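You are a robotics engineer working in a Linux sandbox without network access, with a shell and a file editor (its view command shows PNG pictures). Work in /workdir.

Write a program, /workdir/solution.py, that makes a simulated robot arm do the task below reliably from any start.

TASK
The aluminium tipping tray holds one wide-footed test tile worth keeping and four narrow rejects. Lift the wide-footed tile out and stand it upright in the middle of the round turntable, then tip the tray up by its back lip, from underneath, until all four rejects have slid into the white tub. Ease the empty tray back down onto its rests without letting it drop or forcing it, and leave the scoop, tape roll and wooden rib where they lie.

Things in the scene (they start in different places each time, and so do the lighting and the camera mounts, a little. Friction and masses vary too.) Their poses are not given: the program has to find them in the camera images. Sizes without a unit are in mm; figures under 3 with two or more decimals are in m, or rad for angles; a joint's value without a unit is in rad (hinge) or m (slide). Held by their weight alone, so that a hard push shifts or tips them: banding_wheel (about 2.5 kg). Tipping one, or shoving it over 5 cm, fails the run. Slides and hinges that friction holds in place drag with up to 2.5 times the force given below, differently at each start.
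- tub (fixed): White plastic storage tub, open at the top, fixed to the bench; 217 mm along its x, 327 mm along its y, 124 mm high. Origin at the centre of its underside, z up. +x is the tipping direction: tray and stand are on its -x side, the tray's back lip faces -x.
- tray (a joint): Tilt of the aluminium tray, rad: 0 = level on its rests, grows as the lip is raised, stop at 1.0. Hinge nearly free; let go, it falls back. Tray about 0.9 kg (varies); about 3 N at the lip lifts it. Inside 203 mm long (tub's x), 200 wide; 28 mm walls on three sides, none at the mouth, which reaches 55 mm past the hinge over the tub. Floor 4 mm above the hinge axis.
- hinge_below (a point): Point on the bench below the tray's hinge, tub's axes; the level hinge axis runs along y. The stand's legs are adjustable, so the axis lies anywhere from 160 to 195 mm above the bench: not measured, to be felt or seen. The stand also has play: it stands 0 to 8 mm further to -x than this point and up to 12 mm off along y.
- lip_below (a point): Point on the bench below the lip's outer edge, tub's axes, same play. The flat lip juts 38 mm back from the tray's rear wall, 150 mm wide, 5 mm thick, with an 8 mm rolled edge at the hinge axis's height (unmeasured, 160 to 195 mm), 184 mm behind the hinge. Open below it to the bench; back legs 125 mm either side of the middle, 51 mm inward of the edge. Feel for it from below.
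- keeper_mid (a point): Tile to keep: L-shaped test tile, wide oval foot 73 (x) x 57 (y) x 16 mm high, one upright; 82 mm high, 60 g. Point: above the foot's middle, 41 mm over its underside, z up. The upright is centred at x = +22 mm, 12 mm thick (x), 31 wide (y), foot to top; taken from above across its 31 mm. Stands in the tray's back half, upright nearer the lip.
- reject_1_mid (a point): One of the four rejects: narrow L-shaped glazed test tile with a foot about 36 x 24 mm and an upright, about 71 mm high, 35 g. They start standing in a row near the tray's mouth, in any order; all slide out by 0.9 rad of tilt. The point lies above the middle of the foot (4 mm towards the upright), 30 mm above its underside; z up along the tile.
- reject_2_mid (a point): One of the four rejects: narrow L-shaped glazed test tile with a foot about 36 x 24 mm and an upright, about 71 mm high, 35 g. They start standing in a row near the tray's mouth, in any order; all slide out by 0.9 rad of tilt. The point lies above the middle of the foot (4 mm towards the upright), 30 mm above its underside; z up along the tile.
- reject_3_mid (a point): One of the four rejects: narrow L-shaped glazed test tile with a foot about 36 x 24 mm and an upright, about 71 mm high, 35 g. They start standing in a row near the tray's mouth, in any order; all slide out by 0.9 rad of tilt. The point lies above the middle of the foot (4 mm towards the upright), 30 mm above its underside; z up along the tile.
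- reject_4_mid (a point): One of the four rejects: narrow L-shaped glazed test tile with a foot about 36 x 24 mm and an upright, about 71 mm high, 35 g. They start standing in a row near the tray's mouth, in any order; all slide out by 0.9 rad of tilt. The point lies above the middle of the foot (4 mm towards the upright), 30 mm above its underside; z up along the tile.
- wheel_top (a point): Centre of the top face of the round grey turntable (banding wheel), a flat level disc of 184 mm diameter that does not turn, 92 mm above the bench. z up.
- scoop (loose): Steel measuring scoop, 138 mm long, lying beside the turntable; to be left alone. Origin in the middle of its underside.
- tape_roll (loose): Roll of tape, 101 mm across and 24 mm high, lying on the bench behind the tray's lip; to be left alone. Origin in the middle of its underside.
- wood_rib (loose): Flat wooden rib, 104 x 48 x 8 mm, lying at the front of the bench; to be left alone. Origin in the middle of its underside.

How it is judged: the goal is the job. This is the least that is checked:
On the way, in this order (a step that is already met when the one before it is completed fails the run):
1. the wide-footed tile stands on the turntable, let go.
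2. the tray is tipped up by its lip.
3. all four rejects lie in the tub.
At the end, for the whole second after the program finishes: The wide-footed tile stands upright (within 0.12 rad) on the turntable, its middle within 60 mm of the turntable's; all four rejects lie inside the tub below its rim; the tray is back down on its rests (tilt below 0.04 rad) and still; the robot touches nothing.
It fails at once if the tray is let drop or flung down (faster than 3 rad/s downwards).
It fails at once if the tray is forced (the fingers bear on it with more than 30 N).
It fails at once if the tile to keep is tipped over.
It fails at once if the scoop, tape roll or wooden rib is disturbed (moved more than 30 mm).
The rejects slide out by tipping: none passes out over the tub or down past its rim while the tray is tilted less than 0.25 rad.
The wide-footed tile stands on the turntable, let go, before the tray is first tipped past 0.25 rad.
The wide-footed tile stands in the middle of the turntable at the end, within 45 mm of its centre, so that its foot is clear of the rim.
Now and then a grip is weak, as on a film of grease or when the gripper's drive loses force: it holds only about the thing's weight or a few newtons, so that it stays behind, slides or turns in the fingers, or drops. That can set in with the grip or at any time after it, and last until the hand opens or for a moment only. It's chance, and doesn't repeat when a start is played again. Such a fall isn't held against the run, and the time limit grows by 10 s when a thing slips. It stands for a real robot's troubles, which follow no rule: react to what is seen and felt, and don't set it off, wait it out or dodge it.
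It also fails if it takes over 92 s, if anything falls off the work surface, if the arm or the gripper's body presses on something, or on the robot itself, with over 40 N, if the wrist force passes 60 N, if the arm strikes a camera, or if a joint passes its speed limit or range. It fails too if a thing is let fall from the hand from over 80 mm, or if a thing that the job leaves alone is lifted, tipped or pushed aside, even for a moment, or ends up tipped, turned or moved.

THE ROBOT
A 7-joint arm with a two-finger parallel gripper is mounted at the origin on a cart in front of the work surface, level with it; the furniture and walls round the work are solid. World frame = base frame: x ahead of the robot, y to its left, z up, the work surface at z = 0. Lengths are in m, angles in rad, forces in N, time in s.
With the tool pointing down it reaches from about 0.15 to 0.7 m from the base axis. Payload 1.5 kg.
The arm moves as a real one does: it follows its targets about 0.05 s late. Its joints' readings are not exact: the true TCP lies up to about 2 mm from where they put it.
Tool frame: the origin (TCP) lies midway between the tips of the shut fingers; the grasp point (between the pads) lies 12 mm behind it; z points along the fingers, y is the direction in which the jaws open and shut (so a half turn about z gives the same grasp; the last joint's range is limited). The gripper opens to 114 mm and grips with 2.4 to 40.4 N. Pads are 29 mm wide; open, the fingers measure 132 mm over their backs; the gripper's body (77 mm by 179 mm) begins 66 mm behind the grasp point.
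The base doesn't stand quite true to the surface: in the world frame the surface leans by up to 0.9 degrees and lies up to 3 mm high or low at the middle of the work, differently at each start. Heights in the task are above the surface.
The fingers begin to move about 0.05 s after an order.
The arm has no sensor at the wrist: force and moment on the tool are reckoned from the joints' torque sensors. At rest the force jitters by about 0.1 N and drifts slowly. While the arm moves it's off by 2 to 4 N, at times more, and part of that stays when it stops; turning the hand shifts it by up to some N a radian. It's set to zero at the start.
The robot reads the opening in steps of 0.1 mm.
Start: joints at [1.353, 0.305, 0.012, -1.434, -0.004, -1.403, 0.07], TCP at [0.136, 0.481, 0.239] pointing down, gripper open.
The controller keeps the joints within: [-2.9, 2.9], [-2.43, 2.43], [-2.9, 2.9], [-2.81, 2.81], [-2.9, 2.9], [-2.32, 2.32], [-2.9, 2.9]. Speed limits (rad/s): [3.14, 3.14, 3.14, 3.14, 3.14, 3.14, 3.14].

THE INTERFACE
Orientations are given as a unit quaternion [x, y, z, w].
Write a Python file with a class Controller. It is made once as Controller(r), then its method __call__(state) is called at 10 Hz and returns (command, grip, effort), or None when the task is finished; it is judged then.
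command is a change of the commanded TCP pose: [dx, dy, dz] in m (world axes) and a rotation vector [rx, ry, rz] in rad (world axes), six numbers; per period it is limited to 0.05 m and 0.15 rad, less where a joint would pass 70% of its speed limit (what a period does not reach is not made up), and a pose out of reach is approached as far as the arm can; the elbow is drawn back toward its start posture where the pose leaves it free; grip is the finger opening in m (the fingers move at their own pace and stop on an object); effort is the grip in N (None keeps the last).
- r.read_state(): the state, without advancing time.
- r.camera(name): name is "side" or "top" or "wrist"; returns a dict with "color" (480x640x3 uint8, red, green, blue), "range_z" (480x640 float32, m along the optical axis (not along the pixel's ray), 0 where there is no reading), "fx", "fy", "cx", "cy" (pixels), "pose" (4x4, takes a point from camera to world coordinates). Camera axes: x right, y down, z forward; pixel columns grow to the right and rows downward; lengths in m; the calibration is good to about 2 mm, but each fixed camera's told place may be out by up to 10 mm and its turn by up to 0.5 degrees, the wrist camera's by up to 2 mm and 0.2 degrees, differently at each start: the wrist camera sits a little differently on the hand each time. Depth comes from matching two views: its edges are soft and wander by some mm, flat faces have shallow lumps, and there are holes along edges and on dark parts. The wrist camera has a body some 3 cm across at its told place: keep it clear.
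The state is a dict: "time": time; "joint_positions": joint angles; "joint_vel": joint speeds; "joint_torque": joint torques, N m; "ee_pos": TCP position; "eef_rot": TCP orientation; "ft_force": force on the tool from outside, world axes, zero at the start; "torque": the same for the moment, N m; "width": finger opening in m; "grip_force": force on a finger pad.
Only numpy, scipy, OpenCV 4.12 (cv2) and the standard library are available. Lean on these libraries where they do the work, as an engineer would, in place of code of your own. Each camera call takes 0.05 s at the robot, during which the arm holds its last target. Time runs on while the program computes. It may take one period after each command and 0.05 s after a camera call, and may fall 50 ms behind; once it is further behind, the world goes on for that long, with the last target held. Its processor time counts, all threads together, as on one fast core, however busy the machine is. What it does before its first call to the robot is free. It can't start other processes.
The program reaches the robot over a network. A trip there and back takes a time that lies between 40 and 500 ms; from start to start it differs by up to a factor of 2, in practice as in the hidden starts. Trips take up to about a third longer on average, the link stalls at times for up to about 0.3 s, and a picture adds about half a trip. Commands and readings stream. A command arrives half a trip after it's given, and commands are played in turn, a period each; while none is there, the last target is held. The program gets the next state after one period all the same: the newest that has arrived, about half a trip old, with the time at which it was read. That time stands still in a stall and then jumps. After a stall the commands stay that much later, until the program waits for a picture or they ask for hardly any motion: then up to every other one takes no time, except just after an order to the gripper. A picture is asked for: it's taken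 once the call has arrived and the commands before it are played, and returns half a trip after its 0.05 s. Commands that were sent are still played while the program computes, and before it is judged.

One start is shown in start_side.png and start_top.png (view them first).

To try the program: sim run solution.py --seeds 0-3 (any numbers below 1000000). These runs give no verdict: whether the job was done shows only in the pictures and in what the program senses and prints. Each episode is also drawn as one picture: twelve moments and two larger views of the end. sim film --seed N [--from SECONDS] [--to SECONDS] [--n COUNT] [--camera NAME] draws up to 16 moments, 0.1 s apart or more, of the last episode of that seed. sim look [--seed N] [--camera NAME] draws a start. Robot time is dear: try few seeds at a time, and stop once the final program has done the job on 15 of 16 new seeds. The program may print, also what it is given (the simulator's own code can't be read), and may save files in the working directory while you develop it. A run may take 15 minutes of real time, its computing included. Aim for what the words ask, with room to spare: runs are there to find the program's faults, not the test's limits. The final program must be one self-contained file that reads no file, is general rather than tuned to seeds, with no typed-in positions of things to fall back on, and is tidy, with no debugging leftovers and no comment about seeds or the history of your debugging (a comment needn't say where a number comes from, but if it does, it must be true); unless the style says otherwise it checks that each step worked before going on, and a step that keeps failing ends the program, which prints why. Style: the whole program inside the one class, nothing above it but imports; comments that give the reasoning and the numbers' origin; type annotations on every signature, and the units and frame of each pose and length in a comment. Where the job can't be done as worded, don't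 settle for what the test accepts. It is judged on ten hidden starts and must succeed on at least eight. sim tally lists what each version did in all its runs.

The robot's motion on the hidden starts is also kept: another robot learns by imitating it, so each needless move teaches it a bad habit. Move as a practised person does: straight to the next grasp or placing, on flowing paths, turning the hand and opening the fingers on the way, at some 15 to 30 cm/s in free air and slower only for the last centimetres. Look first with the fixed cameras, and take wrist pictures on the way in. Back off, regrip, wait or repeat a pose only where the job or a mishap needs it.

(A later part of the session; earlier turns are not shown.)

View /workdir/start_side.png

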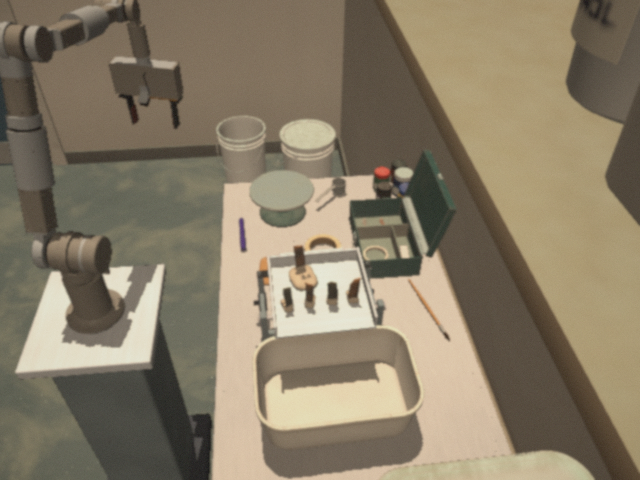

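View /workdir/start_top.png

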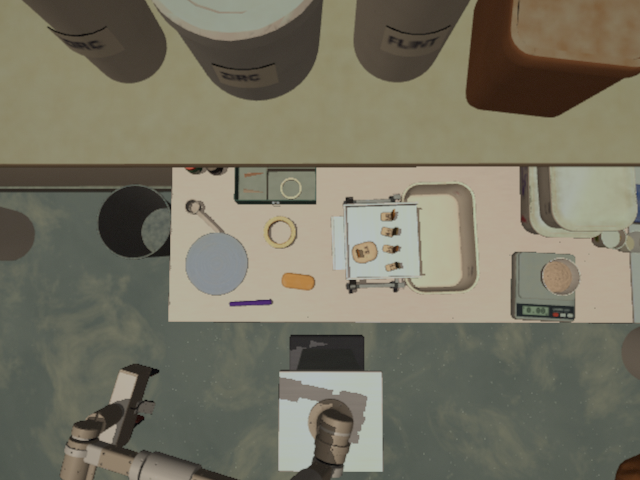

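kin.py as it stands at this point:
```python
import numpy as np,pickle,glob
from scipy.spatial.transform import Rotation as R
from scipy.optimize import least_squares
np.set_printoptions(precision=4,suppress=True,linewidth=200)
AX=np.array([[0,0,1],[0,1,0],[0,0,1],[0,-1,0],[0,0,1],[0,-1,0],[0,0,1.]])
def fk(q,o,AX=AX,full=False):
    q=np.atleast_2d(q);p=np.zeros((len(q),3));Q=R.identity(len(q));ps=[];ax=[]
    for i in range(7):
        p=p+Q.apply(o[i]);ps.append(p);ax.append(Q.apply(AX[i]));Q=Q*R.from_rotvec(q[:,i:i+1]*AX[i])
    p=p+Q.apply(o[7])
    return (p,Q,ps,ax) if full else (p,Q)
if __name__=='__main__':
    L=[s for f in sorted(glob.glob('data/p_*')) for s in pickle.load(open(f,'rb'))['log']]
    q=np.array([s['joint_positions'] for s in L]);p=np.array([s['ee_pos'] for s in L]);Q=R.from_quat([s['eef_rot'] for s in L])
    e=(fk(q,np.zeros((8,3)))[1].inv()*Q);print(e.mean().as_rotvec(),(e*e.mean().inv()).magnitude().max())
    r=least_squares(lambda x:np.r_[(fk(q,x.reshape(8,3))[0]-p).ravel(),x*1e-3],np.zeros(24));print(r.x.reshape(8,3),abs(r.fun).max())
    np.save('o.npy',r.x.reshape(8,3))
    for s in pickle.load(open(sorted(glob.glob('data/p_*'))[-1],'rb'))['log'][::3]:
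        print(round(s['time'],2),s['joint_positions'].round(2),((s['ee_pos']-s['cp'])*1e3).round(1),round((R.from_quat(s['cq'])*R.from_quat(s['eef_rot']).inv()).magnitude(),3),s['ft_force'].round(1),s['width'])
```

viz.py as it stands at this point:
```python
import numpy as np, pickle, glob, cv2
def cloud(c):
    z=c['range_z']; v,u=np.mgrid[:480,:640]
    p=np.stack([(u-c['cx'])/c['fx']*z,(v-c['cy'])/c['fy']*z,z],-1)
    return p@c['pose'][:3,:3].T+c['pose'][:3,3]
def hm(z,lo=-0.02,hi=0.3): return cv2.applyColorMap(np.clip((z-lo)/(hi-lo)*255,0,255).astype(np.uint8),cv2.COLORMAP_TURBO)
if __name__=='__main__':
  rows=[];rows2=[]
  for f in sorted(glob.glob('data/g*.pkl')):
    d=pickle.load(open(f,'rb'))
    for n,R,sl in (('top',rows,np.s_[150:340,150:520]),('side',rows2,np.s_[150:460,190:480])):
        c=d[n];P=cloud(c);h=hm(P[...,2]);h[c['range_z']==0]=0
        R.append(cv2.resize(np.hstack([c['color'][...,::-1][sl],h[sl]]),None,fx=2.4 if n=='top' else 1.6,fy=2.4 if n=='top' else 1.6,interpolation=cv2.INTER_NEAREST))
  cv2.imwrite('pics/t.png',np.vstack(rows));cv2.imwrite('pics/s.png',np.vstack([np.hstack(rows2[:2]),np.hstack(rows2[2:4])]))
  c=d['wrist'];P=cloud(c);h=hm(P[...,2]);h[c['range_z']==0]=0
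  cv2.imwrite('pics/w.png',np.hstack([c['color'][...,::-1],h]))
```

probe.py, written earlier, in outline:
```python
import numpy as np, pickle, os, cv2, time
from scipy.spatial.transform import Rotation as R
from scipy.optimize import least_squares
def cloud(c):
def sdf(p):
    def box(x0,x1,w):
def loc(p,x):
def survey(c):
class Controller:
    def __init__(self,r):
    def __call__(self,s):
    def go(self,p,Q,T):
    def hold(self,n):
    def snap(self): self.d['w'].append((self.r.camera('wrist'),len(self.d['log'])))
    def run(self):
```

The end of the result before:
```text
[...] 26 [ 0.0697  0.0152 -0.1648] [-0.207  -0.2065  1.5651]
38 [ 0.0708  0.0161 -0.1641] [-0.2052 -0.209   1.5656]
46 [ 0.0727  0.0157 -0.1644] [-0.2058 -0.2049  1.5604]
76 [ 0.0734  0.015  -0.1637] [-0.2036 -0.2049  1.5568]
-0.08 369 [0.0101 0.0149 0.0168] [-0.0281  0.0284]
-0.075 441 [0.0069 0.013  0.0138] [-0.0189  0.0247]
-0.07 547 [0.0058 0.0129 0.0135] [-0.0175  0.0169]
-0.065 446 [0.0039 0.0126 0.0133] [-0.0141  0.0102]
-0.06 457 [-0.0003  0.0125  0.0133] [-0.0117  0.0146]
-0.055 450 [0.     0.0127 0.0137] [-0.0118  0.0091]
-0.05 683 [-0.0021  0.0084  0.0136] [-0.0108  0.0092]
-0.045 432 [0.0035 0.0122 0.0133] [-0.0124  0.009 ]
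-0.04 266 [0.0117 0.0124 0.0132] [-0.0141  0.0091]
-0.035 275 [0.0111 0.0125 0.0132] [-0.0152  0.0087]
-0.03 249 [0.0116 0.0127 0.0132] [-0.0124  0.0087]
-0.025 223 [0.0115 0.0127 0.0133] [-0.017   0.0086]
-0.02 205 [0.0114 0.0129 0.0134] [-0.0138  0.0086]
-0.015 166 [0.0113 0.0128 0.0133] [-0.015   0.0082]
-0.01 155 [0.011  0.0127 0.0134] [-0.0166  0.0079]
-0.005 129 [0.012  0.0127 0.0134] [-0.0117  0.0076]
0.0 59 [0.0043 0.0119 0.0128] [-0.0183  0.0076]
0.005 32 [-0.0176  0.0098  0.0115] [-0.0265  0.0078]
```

```bash
cd /workdir; cat > ik.py <<'E'
from kin import *
o=np.load('o.npy');Z=R.from_rotvec([0,0,np.pi]);q0=np.array([1.353,0.305,0.012,-1.434,-0.004,-1.403,0.07])
def ik(q,p,Q,n=12,g=.03):
    for i in range(n):
        pp,QQ,ps,ax=fk(q,o,full=True);e=np.r_[p-pp[0],(Q*(QQ*Z).inv()).as_rotvec()[0]]
        J=np.array([np.r_[np.cross(a[0],pp[0]-c[0]),a[0]] for a,c in zip(ax,ps)]).T
        Ji=J.T@np.linalg.inv(J@J.T+1e-4*np.eye(6));d=Ji@e+g*(np.eye(7)-np.linalg.pinv(J)@J)@(q0-q);q=q+d*min(1,.3/abs(d).max())
    return q,np.linalg.norm(e)
up=np.array([0,0,1.])
def pose(H,yaw,th,a,psi,lat):
    f=np.array([np.cos(yaw),np.sin(yaw),0]);l=np.cross(up,f)
    E=H+.184*(-np.cos(th)*f+np.sin(th)*up);n=np.sin(a)*f+np.cos(a)*up;d=np.cos(a)*f-np.sin(a)*up
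    z=d*np.cos(psi)+l*np.sin(psi);return E-n*.018+d*.022+l*lat,R.from_matrix(np.c_[-n,np.cross(z,-n),z])
if __name__=='__main__':
  for H,yaw in(([.62,-.2,.195],-1.85),([.62,-.1,.195],-1.85),([.58,-.1,.16],-1.3),([.5,-.1,.16],-1.3),([.5,-.22,.16],-1.6)):
    for psi in (.25,.5):
        q=q0.copy();H=np.array(H);q,_=ik(q,np.array([.42,.35,.2]),R.from_matrix([[0,1,0],[1,0,0],[0,0,-1]]),40)
        for th,a in((0,.55),(.45,.75),(.9,.95)):
            p,Q=pose(H,yaw,th,a,psi,-.03);q,e=ik(q,p,Q,40);w=p-.319*Q.apply([0,0,1])
            print(H,yaw,psi,th,q.round(2),round(e,4),round(np.linalg.norm(w-[0,0,.202]),3),'cam',(p+Q.apply([.073,.016,-.164])).round(3))
E
python3 ik.py
```

```text
[ 0.62  -0.2    0.195] -1.85 0.25 0 [ 0.55  0.96 -0.31 -1.11 -0.72 -1.53 -0.91] 0.0 0.696 cam [0.664 0.153 0.191]
[ 0.62  -0.2    0.195] -1.85 0.25 0.45 [ 0.48  0.77 -0.27 -1.07 -0.64 -1.54 -1.04] 0.0 0.703 cam [0.658 0.133 0.304]
[ 0.62  -0.2    0.195] -1.85 0.25 0.9 [ 0.36  0.61 -0.25 -1.05 -0.52 -1.52 -1.18] 0.0 0.706 cam [0.642 0.075 0.401]
[ 0.62  -0.2    0.195] -1.85 0.5 0 [ 0.68  0.85 -0.4  -1.43 -0.86 -1.21 -0.74] 0.0 0.621 cam [0.623 0.155 0.185]
[ 0.62  -0.2    0.195] -1.85 0.5 0.45 [ 0.62  0.65 -0.38 -1.4  -0.77 -1.21 -0.88] 0.0 0.628 cam [0.618 0.136 0.297]
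[ 0.62  -0.2    0.195] -1.85 0.5 0.9 [ 0.51  0.47 -0.37 -1.37 -0.63 -1.17 -1.05] 0.0 0.632 cam [0.602 0.08  0.392]
[ 0.62  -0.1    0.195] -1.85 0.25 0 [ 0.63  1.05 -0.25 -0.89 -0.7  -1.72 -0.91] 0.0 0.738 cam [0.664 0.253 0.191]
[ 0.62  -0.1    0.195] -1.85 0.25 0.45 [ 0.58  0.87 -0.22 -0.89 -0.63 -1.71 -0.99] 0.0 0.738 cam [0.658 0.233 0.304]
[ 0.62  -0.1    0.195] -1.85 0.25 0.9 [ 0.48  0.68 -0.2  -0.93 -0.53 -1.66 -1.08] 0.0 0.729 cam [0.642 0.175 0.401]
[ 0.62  -0.1    0.195] -1.85 0.5 0 [ 0.76  0.92 -0.33 -1.24 -0.8  -1.41 -0.75] 0.0 0.667 cam [0.623 0.255 0.185]
[ 0.62  -0.1    0.195] -1.85 0.5 0.45 [ 0.71  0.72 -0.32 -1.24 -0.73 -1.38 -0.84] 0.0 0.667 cam [0.618 0.236 0.297]
[ 0.62  -0.1    0.195] -1.85 0.5 0.9 [ 0.63  0.53 -0.32 -1.27 -0.63 -1.32 -0.94] 0.0 0.658 cam [0.602 0.18  0.392]
[ 0.58 -0.1   0.16] -1.3 0.25 0 [ 0.99  0.61 -0.36 -1.94 -0.99 -1.07 -0.59] 0.0 0.472 cam [0.433 0.224 0.156]
[ 0.58 -0.1   0.16] -1.3 0.25 0.45 [ 0.9   0.37 -0.35 -1.86 -0.85 -1.09 -0.9 ] 0.0 0.496 cam [0.438 0.204 0.269]
[ 0.58 -0.1   0.16] -1.3 0.25 0.9 [ 0.75  0.22 -0.37 -1.72 -0.63 -1.1  -1.27] 0.0 0.536 cam [0.455 0.146 0.366]
[ 0.58 -0.1   0.16] -1.3 0.5 0 [ 1.06  0.54 -0.43 -2.18 -1.36 -0.89 -0.27] 0.0 0.393 cam [0.397 0.204 0.15 ]
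[ 0.58 -0.1   0.16] -1.3 0.5 0.45 [ 1.01  0.25 -0.44 -2.1  -1.15 -0.86 -0.65] 0.0 0.419 cam [0.403 0.185 0.262]
[ 0.58 -0.1   0.16] -1.3 0.5 0.9 [ 0.89  0.08 -0.5  -1.95 -0.84 -0.81 -1.09] 0.0 0.462 cam [0.418 0.129 0.357]
[ 0.5  -0.1   0.16] -1.3 0.25 0 [ 1.11  0.51 -0.32 -2.12 -0.96 -1.14 -0.47] 0.0 0.414 cam [0.353 0.224 0.156]
[ 0.5  -0.1   0.16] -1.3 0.25 0.45 [ 1.05  0.23 -0.34 -2.03 -0.85 -1.18 -0.78] 0.0 0.44 cam [0.358 0.204 0.269]
[ 0.5  -0.1   0.16] -1.3 0.25 0.9 [ 0.96  0.05 -0.44 -1.89 -0.69 -1.18 -1.13] 0.0 0.479 cam [0.375 0.146 0.366]
[ 0.5  -0.1   0.16] -1.3 0.5 0 [ 1.18  0.44 -0.35 -2.35 -1.29 -1.01 -0.17] 0.0 0.337 cam [0.317 0.204 0.15 ]
[ 0.5  -0.1   0.16] -1.3 0.5 0.45 [ 1.15  0.09 -0.38 -2.26 -1.13 -1.03 -0.55] 0.0 0.365 cam [0.323 0.185 0.262]
[ 0.5  -0.1   0.16] -1.3 0.5 0.9 [ 1.1  -0.13 -0.49 -2.11 -0.94 -1.01 -0.93] 0.0 0.409 cam [0.338 0.129 0.357]
[ 0.5  -0.22  0.16] -1.6 0.25 0 [ 0.84  0.63 -0.4  -1.94 -0.89 -1.12 -0.59] 0.0 0.47 cam [0.455 0.133 0.156]
[ 0.5  -0.22  0.16] -1.6 0.25 0.45 [ 0.78  0.37 -0.42 -1.87 -0.78 -1.16 -0.85] 0.0 0.49 cam [0.455 0.112 0.269]
[ 0.5  -0.22  0.16] -1.6 0.25 0.9 [ 0.67  0.2  -0.47 -1.75 -0.62 -1.16 -1.17] 0.0 0.521 cam [0.453 0.052 0.366]
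[ 0.5  -0.22  0.16] -1.6 0.5 0 [ 0.95  0.56 -0.47 -2.17 -1.2  -0.93 -0.29] 0.0 0.392 cam [0.415 0.125 0.15 ]
[ 0.5  -0.22  0.16] -1.6 0.5 0.45 [ 0.92  0.26 -0.51 -2.1  -1.06 -0.95 -0.61] 0.0 0.413 cam [0.415 0.105 0.262]
[ 0.5  -0.22  0.16] -1.6 0.5 0.9 [ 0.86  0.05 -0.59 -1.98 -0.86 -0.93 -0.96] 0.0 0.448 cam [0.413 0.046 0.357]
```

```bash
cd /workdir; cat > v4.py <<'E'
from viz import *
from probe import loc
rows=[]
for f in sorted(glob.glob('data/p_*.pkl')):
    d=pickle.load(open(f,'rb'));c=d['w'][2][0];ok=c['range_z']>0;P=cloud(c)[ok];col=c['color'][ok][:,::-1]
    q=np.c_[loc(P[:,:2],d['x']),P[:,2]];m=(abs(q[:,0]+.1)<.11)&(abs(q[:,1])<.14)&(q[:,2]>.14)&(q[:,2]<.3);q=q[m];col=col[m];z0=np.median(q[:,2]);print(z0)
    a=np.zeros((560,440*2,3),np.uint8);b=a[:,:440].copy()
    for i in np.argsort(q[:,2]):
        u,v=int((q[i,0]+.21)*2000),int((q[i,1]+.14)*2000)
        cv2.circle(a,(u,v),1,hm(q[i:i+1,2]-z0,-.01,.085)[0,0].tolist(),-1);cv2.circle(a,(u+440,v),1,col[i].tolist(),-1)
        if abs(q[i,1])<.07: b[int(400-(q[i,2]-z0)*2000),u]=255
    rows.append(np.hstack([a,b]))
cv2.imwrite('pics/w.png',np.vstack(rows))
E
python3 v4.py
```

View /workdir/pics/w.png

```text
0.19433375134463166
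0.1683367477837862
0.18946059882284502
```

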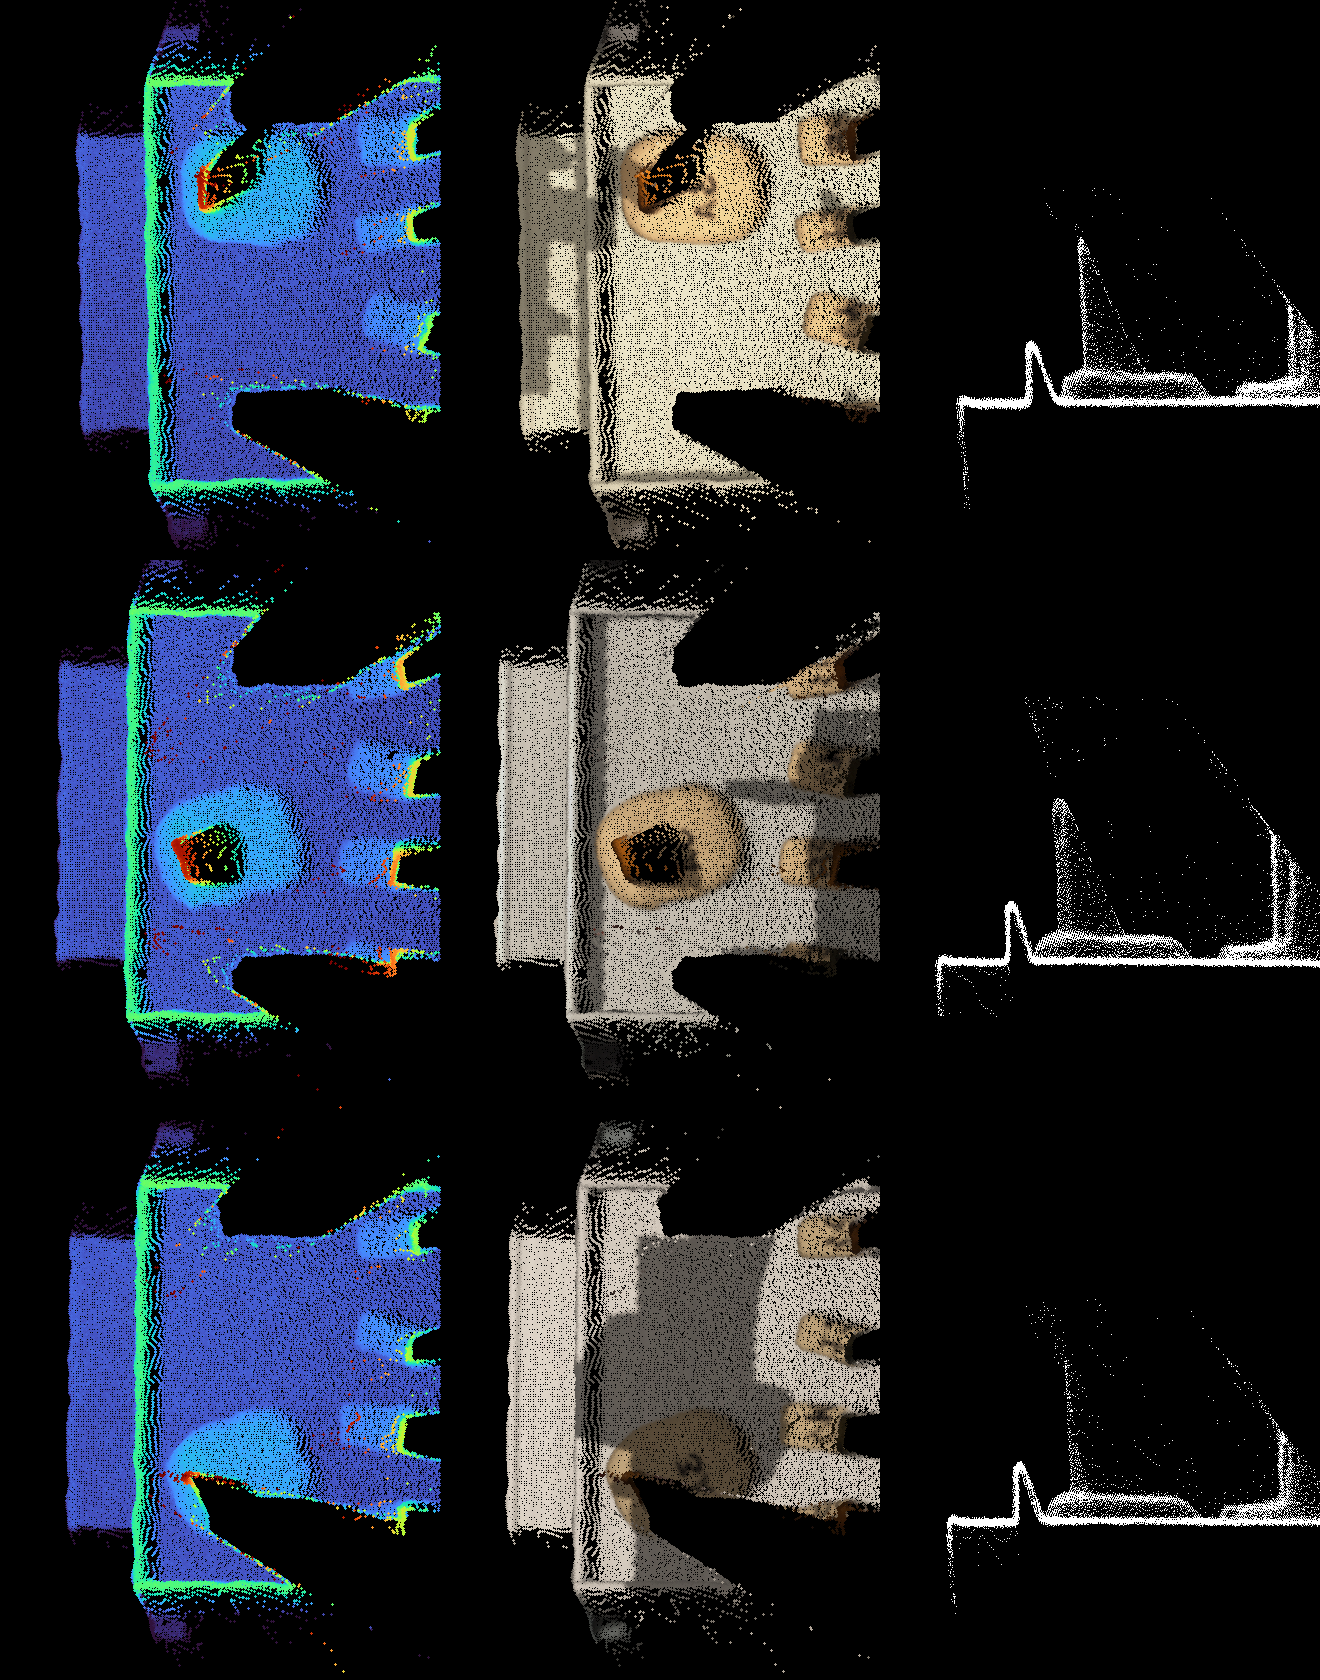

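```bash
cd /workdir; cat > solution.py <<'E'
from collections.abc import Callable, Generator
from typing import Any

import cv2
import numpy as np
from scipy.ndimage import convolve1d
from scipy.optimize import least_squares
from scipy.spatial.transform import Rotation


class Controller:
    Pose = tuple[np.ndarray, Rotation]
    Leg = tuple[np.ndarray, Rotation, float]
    Steps = Generator[np.ndarray, None, Any]

    UP = np.array([0.0, 0.0, 1.0])
    PERIOD = 0.1
    FAST, NEAR, SLOW = 0.27, 0.13, 0.04
    TURN = 0.9
    SHOULDER = np.array([0.0, 0.0, 0.202])
    HAND, REACH = 0.319, 0.792
    TILE_TOP, UPRIGHT_X, GRASP_Z = 0.082, 0.022, 0.040
    WHEEL_R, WHEEL_H = 0.092, 0.092
    LIP_ARM = 0.184
    EFFORT = 15.0

    def __init__(self, r: Any) -> None:
        self.robot = r
        self.state = r.read_state()
        self.grip = 0.114
        self._sync()
        self.steps = self._job()

    def __call__(self, state: dict) -> tuple[np.ndarray, float, float] | None:
        self.state = state
        try:
            return next(self.steps), self.grip, self.EFFORT
        except StopIteration:
            return None
        except RuntimeError as why:
            print(f"Stopped: {why}")
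            return None

    def _job(self) -> Steps:
        spot = self._survey()
        yield from self._move_tile(spot)
        yield from self._tip_tray()

    def _move_tile(self, spot: np.ndarray) -> Steps:
        back = self.tray[1].apply([-1.0, 0.0, 0.0])
        yield from self._glide([(spot + 0.03 * back + 0.125 * self.UP, self._down(back), self.FAST)])
        view = self._look("wrist")
        self._refine_tray(view)
        tile = self._tile_in_tray(view, spot)
        yield from self._grasp(tile)
        in_hand = self._relative(self._tcp(), tile)
        p, q = self._tcp()
        lift = p + 0.06 * self.UP
        hover = self.wheel + 0.04 * self.UP - q.apply(in_hand[0])
        way = (hover - lift) * [1, 1, 0]
        ok = yield from self._glide([(lift, q, 0.16), (lift + 0.12 * way / np.linalg.norm(way), q, self.FAST),
                                     (hover, q, self.FAST)], self._dropped)
        if not ok:
            yield from self._hold(8)
            self._look("wrist"), self._look("top"), self._look("side")
            raise RuntimeError("dropped")
        view = self._look("wrist")
        self._refine_wheel(view)
        tile = self._tile_in_hand(view, in_hand)
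        p, q = self._tcp()
        level = Rotation.align_vectors(self.UP, tile[1].apply(self.UP))[0]
        down, q = self.wheel + level.apply(p - tile[0]), level * q
        yield from self._glide([(down + 0.01 * self.UP, q, self.NEAR), (down, q, self.SLOW)], self._pressing(8.0))
        yield from self._hold(1)
        self.grip = 0.062
        yield from self._hold(2)
        self._look("wrist")

    def _grasp(self, tile: Pose) -> Steps:
        top = self._apply(tile, [self.UPRIGHT_X, 0.0, self.TILE_TOP + 0.005])
        hold = self._apply(tile, [self.UPRIGHT_X, 0.0, self.GRASP_Z])
        q = self._down(tile[1].apply([1.0, 0.0, 0.0]))
        self.grip = 0.062
        yield from self._glide([(top, q, 0.18), (hold, q, self.NEAR)])
        self.grip = 0.0
        for _ in range(15):
            before = self.state["width"]
            yield from self._hold(1)
            if self.state["width"] < 0.04 and abs(self.state["width"] - before) < 0.001:
                break

    def _dropped(self) -> bool:
        return self.state["width"] < 0.02

    def _pressing(self, limit: float) -> Callable[[], bool]:
        rest = np.array(self.state["ft_force"])
        return lambda: np.linalg.norm(self.state["ft_force"] - rest) > limit

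    def _lip_pose(self, tilt: float, gap: float = 0.0, back: float = 0.0) -> Pose:
        hinge, axes = self.tray
        ahead, left = axes.apply(np.eye(3)[:2])
        lip = hinge - self.LIP_ARM * ahead
        radial = np.append(lip[:2] / np.linalg.norm(lip[:2]), 0.0)
        outward = left * np.sign(left @ radial)
        skew = np.clip(0.2 - ahead @ radial, 0.0, 0.4)
        pitch = 0.55 + 0.45 * tilt
        edge = hinge + self.LIP_ARM * (np.sin(tilt) * self.UP - np.cos(tilt) * ahead)
        normal = np.sin(pitch) * ahead + np.cos(pitch) * self.UP
        inward = np.cos(pitch) * ahead - np.sin(pitch) * self.UP
        along = np.cos(skew) * inward + np.sin(skew) * outward
        tcp = edge - (0.018 + gap) * normal + 0.022 * inward - 0.025 * outward - back * along
        return tcp, Rotation.from_matrix(np.column_stack([-normal, np.cross(normal, along), along]))

    def _tip_tray(self) -> Steps:
        p, q = self.goal
        clear = np.append(p[:2], self.wheel[2] + self.TILE_TOP + 0.025)
        tilt = 0.89
        arc = np.linspace(0.0, tilt, 10)
        legs = [(clear, q, 0.2), (*self._lip_pose(0.0, 0.01, 0.055), self.FAST),
                (*self._lip_pose(0.0, 0.008), self.NEAR), (*self._lip_pose(0.03), self.SLOW)]
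        legs += [(*self._lip_pose(a), 0.11) for a in arc[1:]]
        ok = yield from self._glide(legs, self._pressing(18.0), (2, 0.0))
        self._look("side"), self._look("top")
        legs = [(*self._lip_pose(a), 0.14) for a in arc[-2:0:-1]]
        legs += [(*self._lip_pose(0.04), 0.1), (*self._lip_pose(0.0, 0.008), self.SLOW), (*self._lip_pose(0.0, 0.012, 0.055), self.NEAR)]
        yield from self._glide(legs)
        self._look("side"), self._look("top"), self._look("wrist")

    # ---- motion

    def _tcp(self) -> Pose:
        return np.array(self.state["ee_pos"]), Rotation.from_quat(self.state["eef_rot"])

    def _sync(self) -> None:
        self.goal = self._tcp()

    def _down(self, x_axis: np.ndarray) -> Rotation:
        return Rotation.from_euler("xz", [np.pi, np.arctan2(x_axis[1], x_axis[0])])

    def _reachable(self, p: np.ndarray, q: Rotation) -> Rotation:
        axis = np.cross(p * [1, 1, 0], self.UP) / np.linalg.norm(p[:2])
        for lean in np.arange(0.0, 0.4, 0.01):
            leant = Rotation.from_rotvec(lean * axis) * q
            if np.linalg.norm(p - self.HAND * leant.apply(self.UP) - self.SHOULDER) < self.REACH:
                return leant
        raise RuntimeError("a pose is out of reach")

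    def _hold(self, periods: int) -> Steps:
        for _ in range(periods):
            yield np.zeros(6)

    def _glide(self, legs: list[Leg], stop: Callable[[], bool] | None = None,
               regrip: tuple[int, float] | None = None) -> Steps:
        p0, q0 = self.goal
        knots, times = [np.append(p0, np.zeros(3))], [0.0]
        for p, q, speed in legs:
            knots.append(np.append(p, (self._reachable(p, q) * q0.inv()).as_rotvec()))
            change = knots[-1] - knots[-2]
            times.append(times[-1] + max(np.linalg.norm(change[:3]) / speed,
                                         np.linalg.norm(change[3:]) / self.TURN, 0.01))
        periods = int(np.ceil((times[-1] + 0.4) / self.PERIOD))
        t = np.linspace(-0.2, times[-1] + 0.2, 5 * periods + 1)
        path = np.column_stack([np.interp(t, times, column) for column in np.transpose(knots)])
        window = np.hanning(25)
        path = convolve1d(path, window / window.sum(), axis=0, mode="nearest")
        path[-1] = knots[-1]
        step = np.zeros(6)
        for now, row in zip(t[5::5], path[5::5]):
            if stop is not None and stop():
                yield self._advance(0.5 * step)
                return False
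            if regrip is not None and now > times[regrip[0] - 1] + 0.2:
                self.grip = regrip[1]
            turn = Rotation.from_rotvec(row[3:]) * q0 * self.goal[1].inv()
            step = np.append(row[:3] - self.goal[0], turn.as_rotvec())
            yield self._advance(step)
        return True

    def _advance(self, step: np.ndarray) -> np.ndarray:
        self.goal = self.goal[0] + step[:3], Rotation.from_rotvec(step[3:]) * self.goal[1]
        return step

    @staticmethod
    def _apply(frame: Pose, points: Any) -> np.ndarray:
        return frame[0] + frame[1].apply(points)

    @staticmethod
    def _local(frame: Pose, points: np.ndarray) -> np.ndarray:
        return (points - frame[0]) @ frame[1].as_matrix()

    def _relative(self, frame: Pose, pose: Pose) -> Pose:
        return self._local(frame, pose[0]), frame[1].inv() * pose[1]

    @staticmethod
    def _flat(x: float, y: float, z: float, yaw: float) -> Pose:
        return np.array([x, y, z]), Rotation.from_rotvec([0.0, 0.0, yaw])

    # ---- seeing

    def _look(self, name: str) -> dict:
        view = self.robot.camera(name)
        self.state = self.robot.read_state()
        return self._with_points(view)

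    @staticmethod
    def _with_points(view: dict) -> dict:
        z = np.where(view["range_z"] > 0, view["range_z"], np.nan).astype(np.float32)
        u = (np.arange(z.shape[1], dtype=np.float32) - np.float32(view["cx"])) / np.float32(view["fx"])
        v = (np.arange(z.shape[0], dtype=np.float32) - np.float32(view["cy"])) / np.float32(view["fy"])
        points = cv2.transform(cv2.merge([z * u, z * v[:, None], z]), np.asarray(view["pose"])[:3])
        return dict(view, points=points)

    @staticmethod
    def _plane(points: np.ndarray) -> np.ndarray:
        basis = np.column_stack([points[:, :2], np.ones(len(points))])
        plane = np.array([0.0, 0.0, np.median(points[:, 2])])
        for band in (0.012, 0.006, 0.004, 0.003):
            near = np.abs(basis @ plane - points[:, 2]) < band
            plane = np.linalg.lstsq(basis[near], points[near, 2], rcond=None)[0]
        return plane

    @staticmethod
    def _outlines(mask: np.ndarray, points: np.ndarray) -> list[np.ndarray]:
        mask = cv2.morphologyEx(mask.astype(np.uint8), cv2.MORPH_OPEN, np.ones((3, 3), np.uint8))
        contours = cv2.findContours(mask, cv2.RETR_EXTERNAL, cv2.CHAIN_APPROX_NONE)[0]
        return [points[c[:, 0, 1], c[:, 0, 0]] for c in contours if len(c) > 80]

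    @staticmethod
    def _box(points: np.ndarray, middle: tuple, half: tuple) -> np.ndarray:
        d = np.abs(points - middle) - half
        return np.linalg.norm(np.maximum(d, 0.0), axis=-1) + np.minimum(d.max(axis=-1), 0.0)

    def _tray_distance(self, local: np.ndarray) -> np.ndarray:
        xy = local[..., :2]
        return np.minimum(self._box(xy, (-0.0475, 0.0), (0.1025, 0.102)), self._box(xy, (-0.094, 0.0), (0.094, 0.075)))

    def _tile_distance(self, local: np.ndarray) -> np.ndarray:
        oval = self._box(local[..., :2], (0.0, 0.0), (0.0115, 0.0035)) - 0.025
        foot = self._box(np.stack([np.maximum(oval + 0.02, 0.0), local[..., 2]], axis=-1), (0.0, 0.005), (0.015, 0.005)) - 0.005
        return np.minimum(foot, self._box(local, (self.UPRIGHT_X, 0.0, 0.041), (0.006, 0.0155, 0.041)))

    def _fit_tray(self, edge: np.ndarray, start: np.ndarray) -> tuple[np.ndarray, float]:
        def misfit(x: np.ndarray) -> np.ndarray:
            return self._tray_distance(self._local(self._flat(x[0], x[1], 0.0, x[2]), edge))

        for scale in (0.008, 0.002):
            fit = least_squares(misfit, start, loss="cauchy", f_scale=scale, x_scale=[1, 1, 8], ftol=1e-4, max_nfev=25)
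            start = fit.x
        return fit.x, float(np.median(np.abs(fit.fun)))

    def _survey(self) -> np.ndarray:
        points = self._look("top")["points"]
        x, y, z = points.transpose(2, 0, 1)
        work = (x > 0.25) & (np.hypot(x, y) < 0.85)
        bench = self._plane(points[work & (np.abs(z) < 0.03)][::7])
        z -= x * bench[0] + y * bench[1] + bench[2]

        discs = [(cv2.minEnclosingCircle(np.ascontiguousarray(o[:, :2])), cv2.contourArea(np.ascontiguousarray(o[:, :2])))
                 for o in self._outlines(work & (np.abs(z - self.WHEEL_H) < 0.015), points)]
        discs = [(area, centre) for (centre, radius), area in discs
                 if abs(radius - self.WHEEL_R) < 0.015 and area > 0.6 * np.pi * radius ** 2]
        if not discs:
            raise RuntimeError("the turntable is not to be seen")
        self.wheel = np.append(max(discs)[1], self.WHEEL_H)

        fits = []
        for edge in self._outlines(work & (z > 0.145) & (z < 0.29), points):
            shape = cv2.moments(np.ascontiguousarray(edge[:, :2]) * 1000)
            if not 30e3 < shape["m00"] < 70e3:
                continue
            middle = np.array([shape["m10"], shape["m01"], 0.0]) / shape["m00"] / 1000
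            starts = [middle + [0.06 * np.cos(a), 0.06 * np.sin(a), a] for a in np.arange(-np.pi, np.pi, 0.08)]
            misfits = [np.abs(self._tray_distance(self._local(self._flat(a, b, 0.0, c), edge))).clip(0, 0.012).mean()
                       for a, b, c in starts]
            fits.append(self._fit_tray(edge, starts[np.argmin(misfits)]))
        if not fits:
            raise RuntimeError("the tray is not to be seen")
        (a, b, yaw), self.dbg = min(fits, key=lambda fit: fit[1])
        local = self._local(self._flat(a, b, 0.0, yaw), points[work & (z > 0.145)])
        local = local[self._box(local[:, :2], (-0.055, 0.0), (0.085, 0.092)) < 0]
        floor = np.percentile(local[:, 2], 30)
        self.tray = self._flat(a, b, floor - 0.004, yaw)

        spots = np.mgrid[-0.11:-0.07:0.005, -0.07:0.071:0.005].reshape(2, -1).T
        inside = np.linalg.norm(local[None, :, :2] - spots[:, None], axis=2) < 0.028
        raised = inside @ (local[:, 2] - floor).clip(0.0, 0.015) / inside.sum(axis=1).clip(1)
        return self._apply(self.tray, np.append(spots[np.argmax(raised)], 0.004))

    def _refine_tray(self, view: dict) -> None:
        self._sync()
        points = view["points"]
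        local = self._local(self.tray, points[::3, ::3].reshape(-1, 3))
        local = local[self._box(local, (-0.09, 0.0, 0.004), (0.09, 0.08, 0.025)) < 0]
        if len(local) < 300:
            raise RuntimeError("the tray is not where the overhead camera saw it")
        floor = self.tray[0][2] + self._plane(local - [-0.12, 0.0, 0.0])[2]
        edge = np.vstack(self._outlines(points[..., 2] > floor - 0.007, points))
        edge = edge[(edge[:, 2] < floor + 0.002) & (np.abs(self._tray_distance(self._local(self.tray, edge))) < 0.035)]
        (x, y, yaw), misfit = self._fit_tray(edge, np.append(self.tray[0][:2], self.tray[1].as_rotvec()[2]))
        self.dbg = misfit, (np.array([x, y, floor - .004]) - self.tray[0]).round(4), yaw - self.tray[1].as_rotvec()[2]
        self.wheel[:2] += [x, y] - self.tray[0][:2]
        self.tray = self._flat(x, y, floor - 0.004, yaw)

    def _tile_in_tray(self, view: dict, spot: np.ndarray) -> Pose:
        points = view["points"][::2, ::2].reshape(-1, 3)
        local = self._local(self.tray, points)
        points = points[(self._box(local, (-0.095, 0.0, 0.04), (0.048, 0.094, 0.05)) < 0)
                        & (np.linalg.norm(points[:, :2] - spot[:2], axis=1) < 0.07)]
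        floor = self.tray[0][2] + 0.004
        foot = points[np.abs(points[:, 2] - floor - 0.013) < 0.005]
        middle = np.median(foot, axis=0)
        yaw = self.tray[1].as_rotvec()[2] + np.pi

        def misfit(x: np.ndarray) -> np.ndarray:
            return np.minimum(self._tile_distance(self._local(self._flat(x[0], x[1], floor, x[2]), points)), np.abs(points[:, 2] - floor))

        fit = min((least_squares(misfit, [middle[0], middle[1], yaw + d], loss="cauchy", f_scale=0.002, x_scale=[1, 1, 30], ftol=1e-4, max_nfev=20)
                   for d in (-0.3, 0.3)), key=lambda f: f.cost)
        return self._flat(fit.x[0], fit.x[1], floor, fit.x[2])

    def _refine_wheel(self, view: dict) -> None:
        points = view["points"]
        offset = points - self.wheel.astype(np.float32)
        radius = np.hypot(offset[..., 0], offset[..., 1])
        top = points[(radius < 0.075) & (np.abs(offset[..., 2]) < 0.015)][::5]
        if len(top) < 100:
            raise RuntimeError("the turntable is not where the overhead camera saw it")
        height = self._plane(top - self.wheel * [1, 1, 0])[2]
        edge = np.vstack(self._outlines((radius < 0.13) & (points[..., 2] > height - 0.008), points))
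        edge = edge[edge[:, 2] < height + 0.002, :2]
        fit = least_squares(lambda c: np.linalg.norm(edge - c, axis=1) - self.WHEEL_R, self.wheel[:2],
                            loss="cauchy", f_scale=0.003)
        self.dbg = (np.append(fit.x, height) - self.wheel).round(4), np.median(np.abs(fit.fun))
        self.wheel = np.append(fit.x, height)

    def _tile_in_hand(self, view: dict, expected: Pose) -> Pose:
        self._sync()
        tcp = self._tcp()
        return self._apply(tcp, expected[0]), tcp[1] * expected[1]
E
cat > devtail.py <<'E'

import pickle, os, time as _t
Base = Controller
class Rec:
    def __init__(s, r, d): s.r=r; s.d=d
    def read_state(s): return s.r.read_state()
    def camera(s, n):
        v=s.r.camera(n); s.d['views'].append((n,v,s.r.read_state(),len(s.d['log']))); return v
class Controller(Base):
    def __init__(self, r):
        self.d={'log':[],'views':[],'calls':[]}
        super().__init__(Rec(r,self.d))
    def __call__(self, s):
        out=super().__call__(s)
        self.d['log'].append(dict(s,cp=self.goal[0].copy(),cq=self.goal[1].as_quat(),grip=self.grip))
        if out is None:
            self.d['tray']=self.tray; self.d['wheel']=self.wheel
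            name=f'/workdir/data/r_{_t.time():.3f}_{os.getpid()}.pkl'; pickle.dump(self.d,open(name,'wb')); print(name)
        return out
def _wrap(n):
    f=getattr(Base,n)
    def g(self,*a,**k):
        t=_t.process_time(); o=f(self,*a,**k)
        def sh(o):
            if isinstance(o,tuple): return tuple(sh(x) for x in o)
            if isinstance(o,Rotation): return o.as_rotvec().round(3).tolist()
            return np.round(o,4).tolist() if isinstance(o,(np.ndarray,float)) else o
        print(f"{self.state['time']:.1f}",n,f'{_t.process_time()-t:.2f}s',sh(o),sh(getattr(self,'dbg',''))); self.dbg=''
        self.d['calls'].append((n,len(self.d['views'])-1,[x for x in a if not isinstance(x,dict)],o)); return o
    setattr(Controller,n,g)
for n in ('_survey','_refine_tray','_tile_in_tray','_refine_wheel','_tile_in_hand','_find_tile','_tray_state','_tile_near','_tile_stands'):
    if hasattr(Base,n): _wrap(n)
E
cat > off.py <<'E'
import pickle,glob,numpy as np
exec(open('solution.py').read()+open('devtail.py').read())
class Fake:
    def __init__(s,v,st): s.v=v;s.st=st
    def read_state(s): return s.st
    def camera(s,n): return s.v[n]
if __name__=='__main__':
  for f in sorted(glob.glob('data/g*')):
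    d=pickle.load(open(f,'rb'));c=Controller(Fake(d,d['s']));sp=c._survey();print(c.wheel,c.tray[0],c._local(c.tray,sp))
  for f in sorted(glob.glob('data/p_*')):
    d=pickle.load(open(f,'rb'));c=Controller(Fake(d,d['log'][0]));sp=c._survey();v=c._with_points(d['w'][2][0]);c._refine_tray(v);c._tile_in_tray(v,sp)
E
python3 off.py
```

```text
0.0 _survey 0.26s [0.6905, -0.1562, 0.8399] 0.004
[0.48932487 0.34486488 0.092     ] [ 0.6044689  -0.21205014  0.83593163] [-0.075  0.07   0.004]
0.0 _survey 0.27s [0.6667, -0.1513, 0.8434] 0.0037
[0.48746812 0.34777969 0.092     ] [ 0.58042346 -0.20685151  0.8393715 ] [-0.075  0.07   0.004]
0.0 _survey 0.16s [0.4752, -0.0188, 0.193] 0.0026
[0.47356686 0.35017949 0.092     ] [ 0.53694524 -0.1173775   0.18904169] [-0.105 -0.05   0.004]
0.0 _survey 0.18s [0.6047, -0.1288, 0.1854] 0.0039
[0.47548315 0.33657151 0.092     ] [ 0.53120605 -0.21589155  0.18136009] [-0.09   0.07   0.004]
0.6 _survey 0.17s [0.4752, -0.0188, 0.193] 0.0026
0.6 _refine_tray 0.05s None (0.0011, [0.0014, -0.0136, 0.0002], -0.0061)
0.6 _tile_in_tray 0.32s ([0.4793, -0.0381, 0.1932], [0.0, 0.0, 1.689]) 
0.5 _survey 0.10s [0.6667, -0.1513, 0.8434] 0.0037
Traceback (most recent call last):
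  File "/workdir/off.py", line 11, in <module>
    d=pickle.load(open(f,'rb'));c=Controller(Fake(d,d['log'][0]));sp=c._survey();v=c._with_points(d['w'][2][0]);c._refine_tray(v);c._tile_in_tray(v,sp)
                                                                                                                ~~~~~~~~~~~~~~^^^
  File "<string>", line 362, in g
  File "<string>", line 295, in _refine_tray
RuntimeError: the tray is not where the overhead camera saw it
```

```bash
cd /workdir; sed -i 's/points\[work & (z > 0.145)\])/points[work \& (z > 0.145) \& (z < 0.29)])/; s/view\["points"\]\[::2, ::2\]/view["points"][::3, ::3]/' solution.py; OPENBLAS_NUM_THREADS=1 python3 off.py 2>&1 | head -20
```

```text
0.0 _survey 0.07s [0.6723, -0.1259, 0.1826] 0.004
[0.48932487 0.34486488 0.092     ] [ 0.6044689  -0.21205014  0.17863759] [-0.1    0.045  0.004]
0.0 _survey 0.04s [0.6207, -0.1087, 0.1681] 0.0037
[0.48746812 0.34777969 0.092     ] [ 0.58042346 -0.20685151  0.16410788] [-0.105  0.015  0.004]
0.0 _survey 0.04s [0.4752, -0.0188, 0.1908] 0.0026
[0.47356686 0.35017949 0.092     ] [ 0.53694524 -0.1173775   0.18684502] [-0.105 -0.05   0.004]
0.0 _survey 0.03s [0.4954, -0.1094, 0.1816] 0.0039
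[0.47548315 0.33657151 0.092     ] [ 0.53120605 -0.21589155  0.17763602] [-0.105 -0.04   0.004]
0.6 _survey 0.04s [0.4752, -0.0188, 0.1908] 0.0026
0.6 _refine_tray 0.01s None (0.0011, [0.0014, -0.0136, 0.0024], -0.0061)
0.6 _tile_in_tray 0.03s ([0.4792, -0.0382, 0.1932], [0.0, 0.0, 1.692]) 
0.5 _survey 0.04s [0.6207, -0.1087, 0.1681] 0.0037
0.5 _refine_tray 0.01s None (0.0013, [-0.011, -0.003, -0.0005], 0.0345)
0.5 _tile_in_tray 0.04s ([0.6048, -0.1154, 0.1676], [0.0, 0.0, 1.027]) 
0.5 _survey 0.07s [0.6723, -0.1259, 0.1826] 0.004
0.5 _refine_tray 0.01s None (0.0013, [-0.0061, -0.0048, 0.006], 0.0068)
0.5 _tile_in_tray 0.03s ([0.6648, -0.1323, 0.1887], [0.0, 0.0, 0.964])
```

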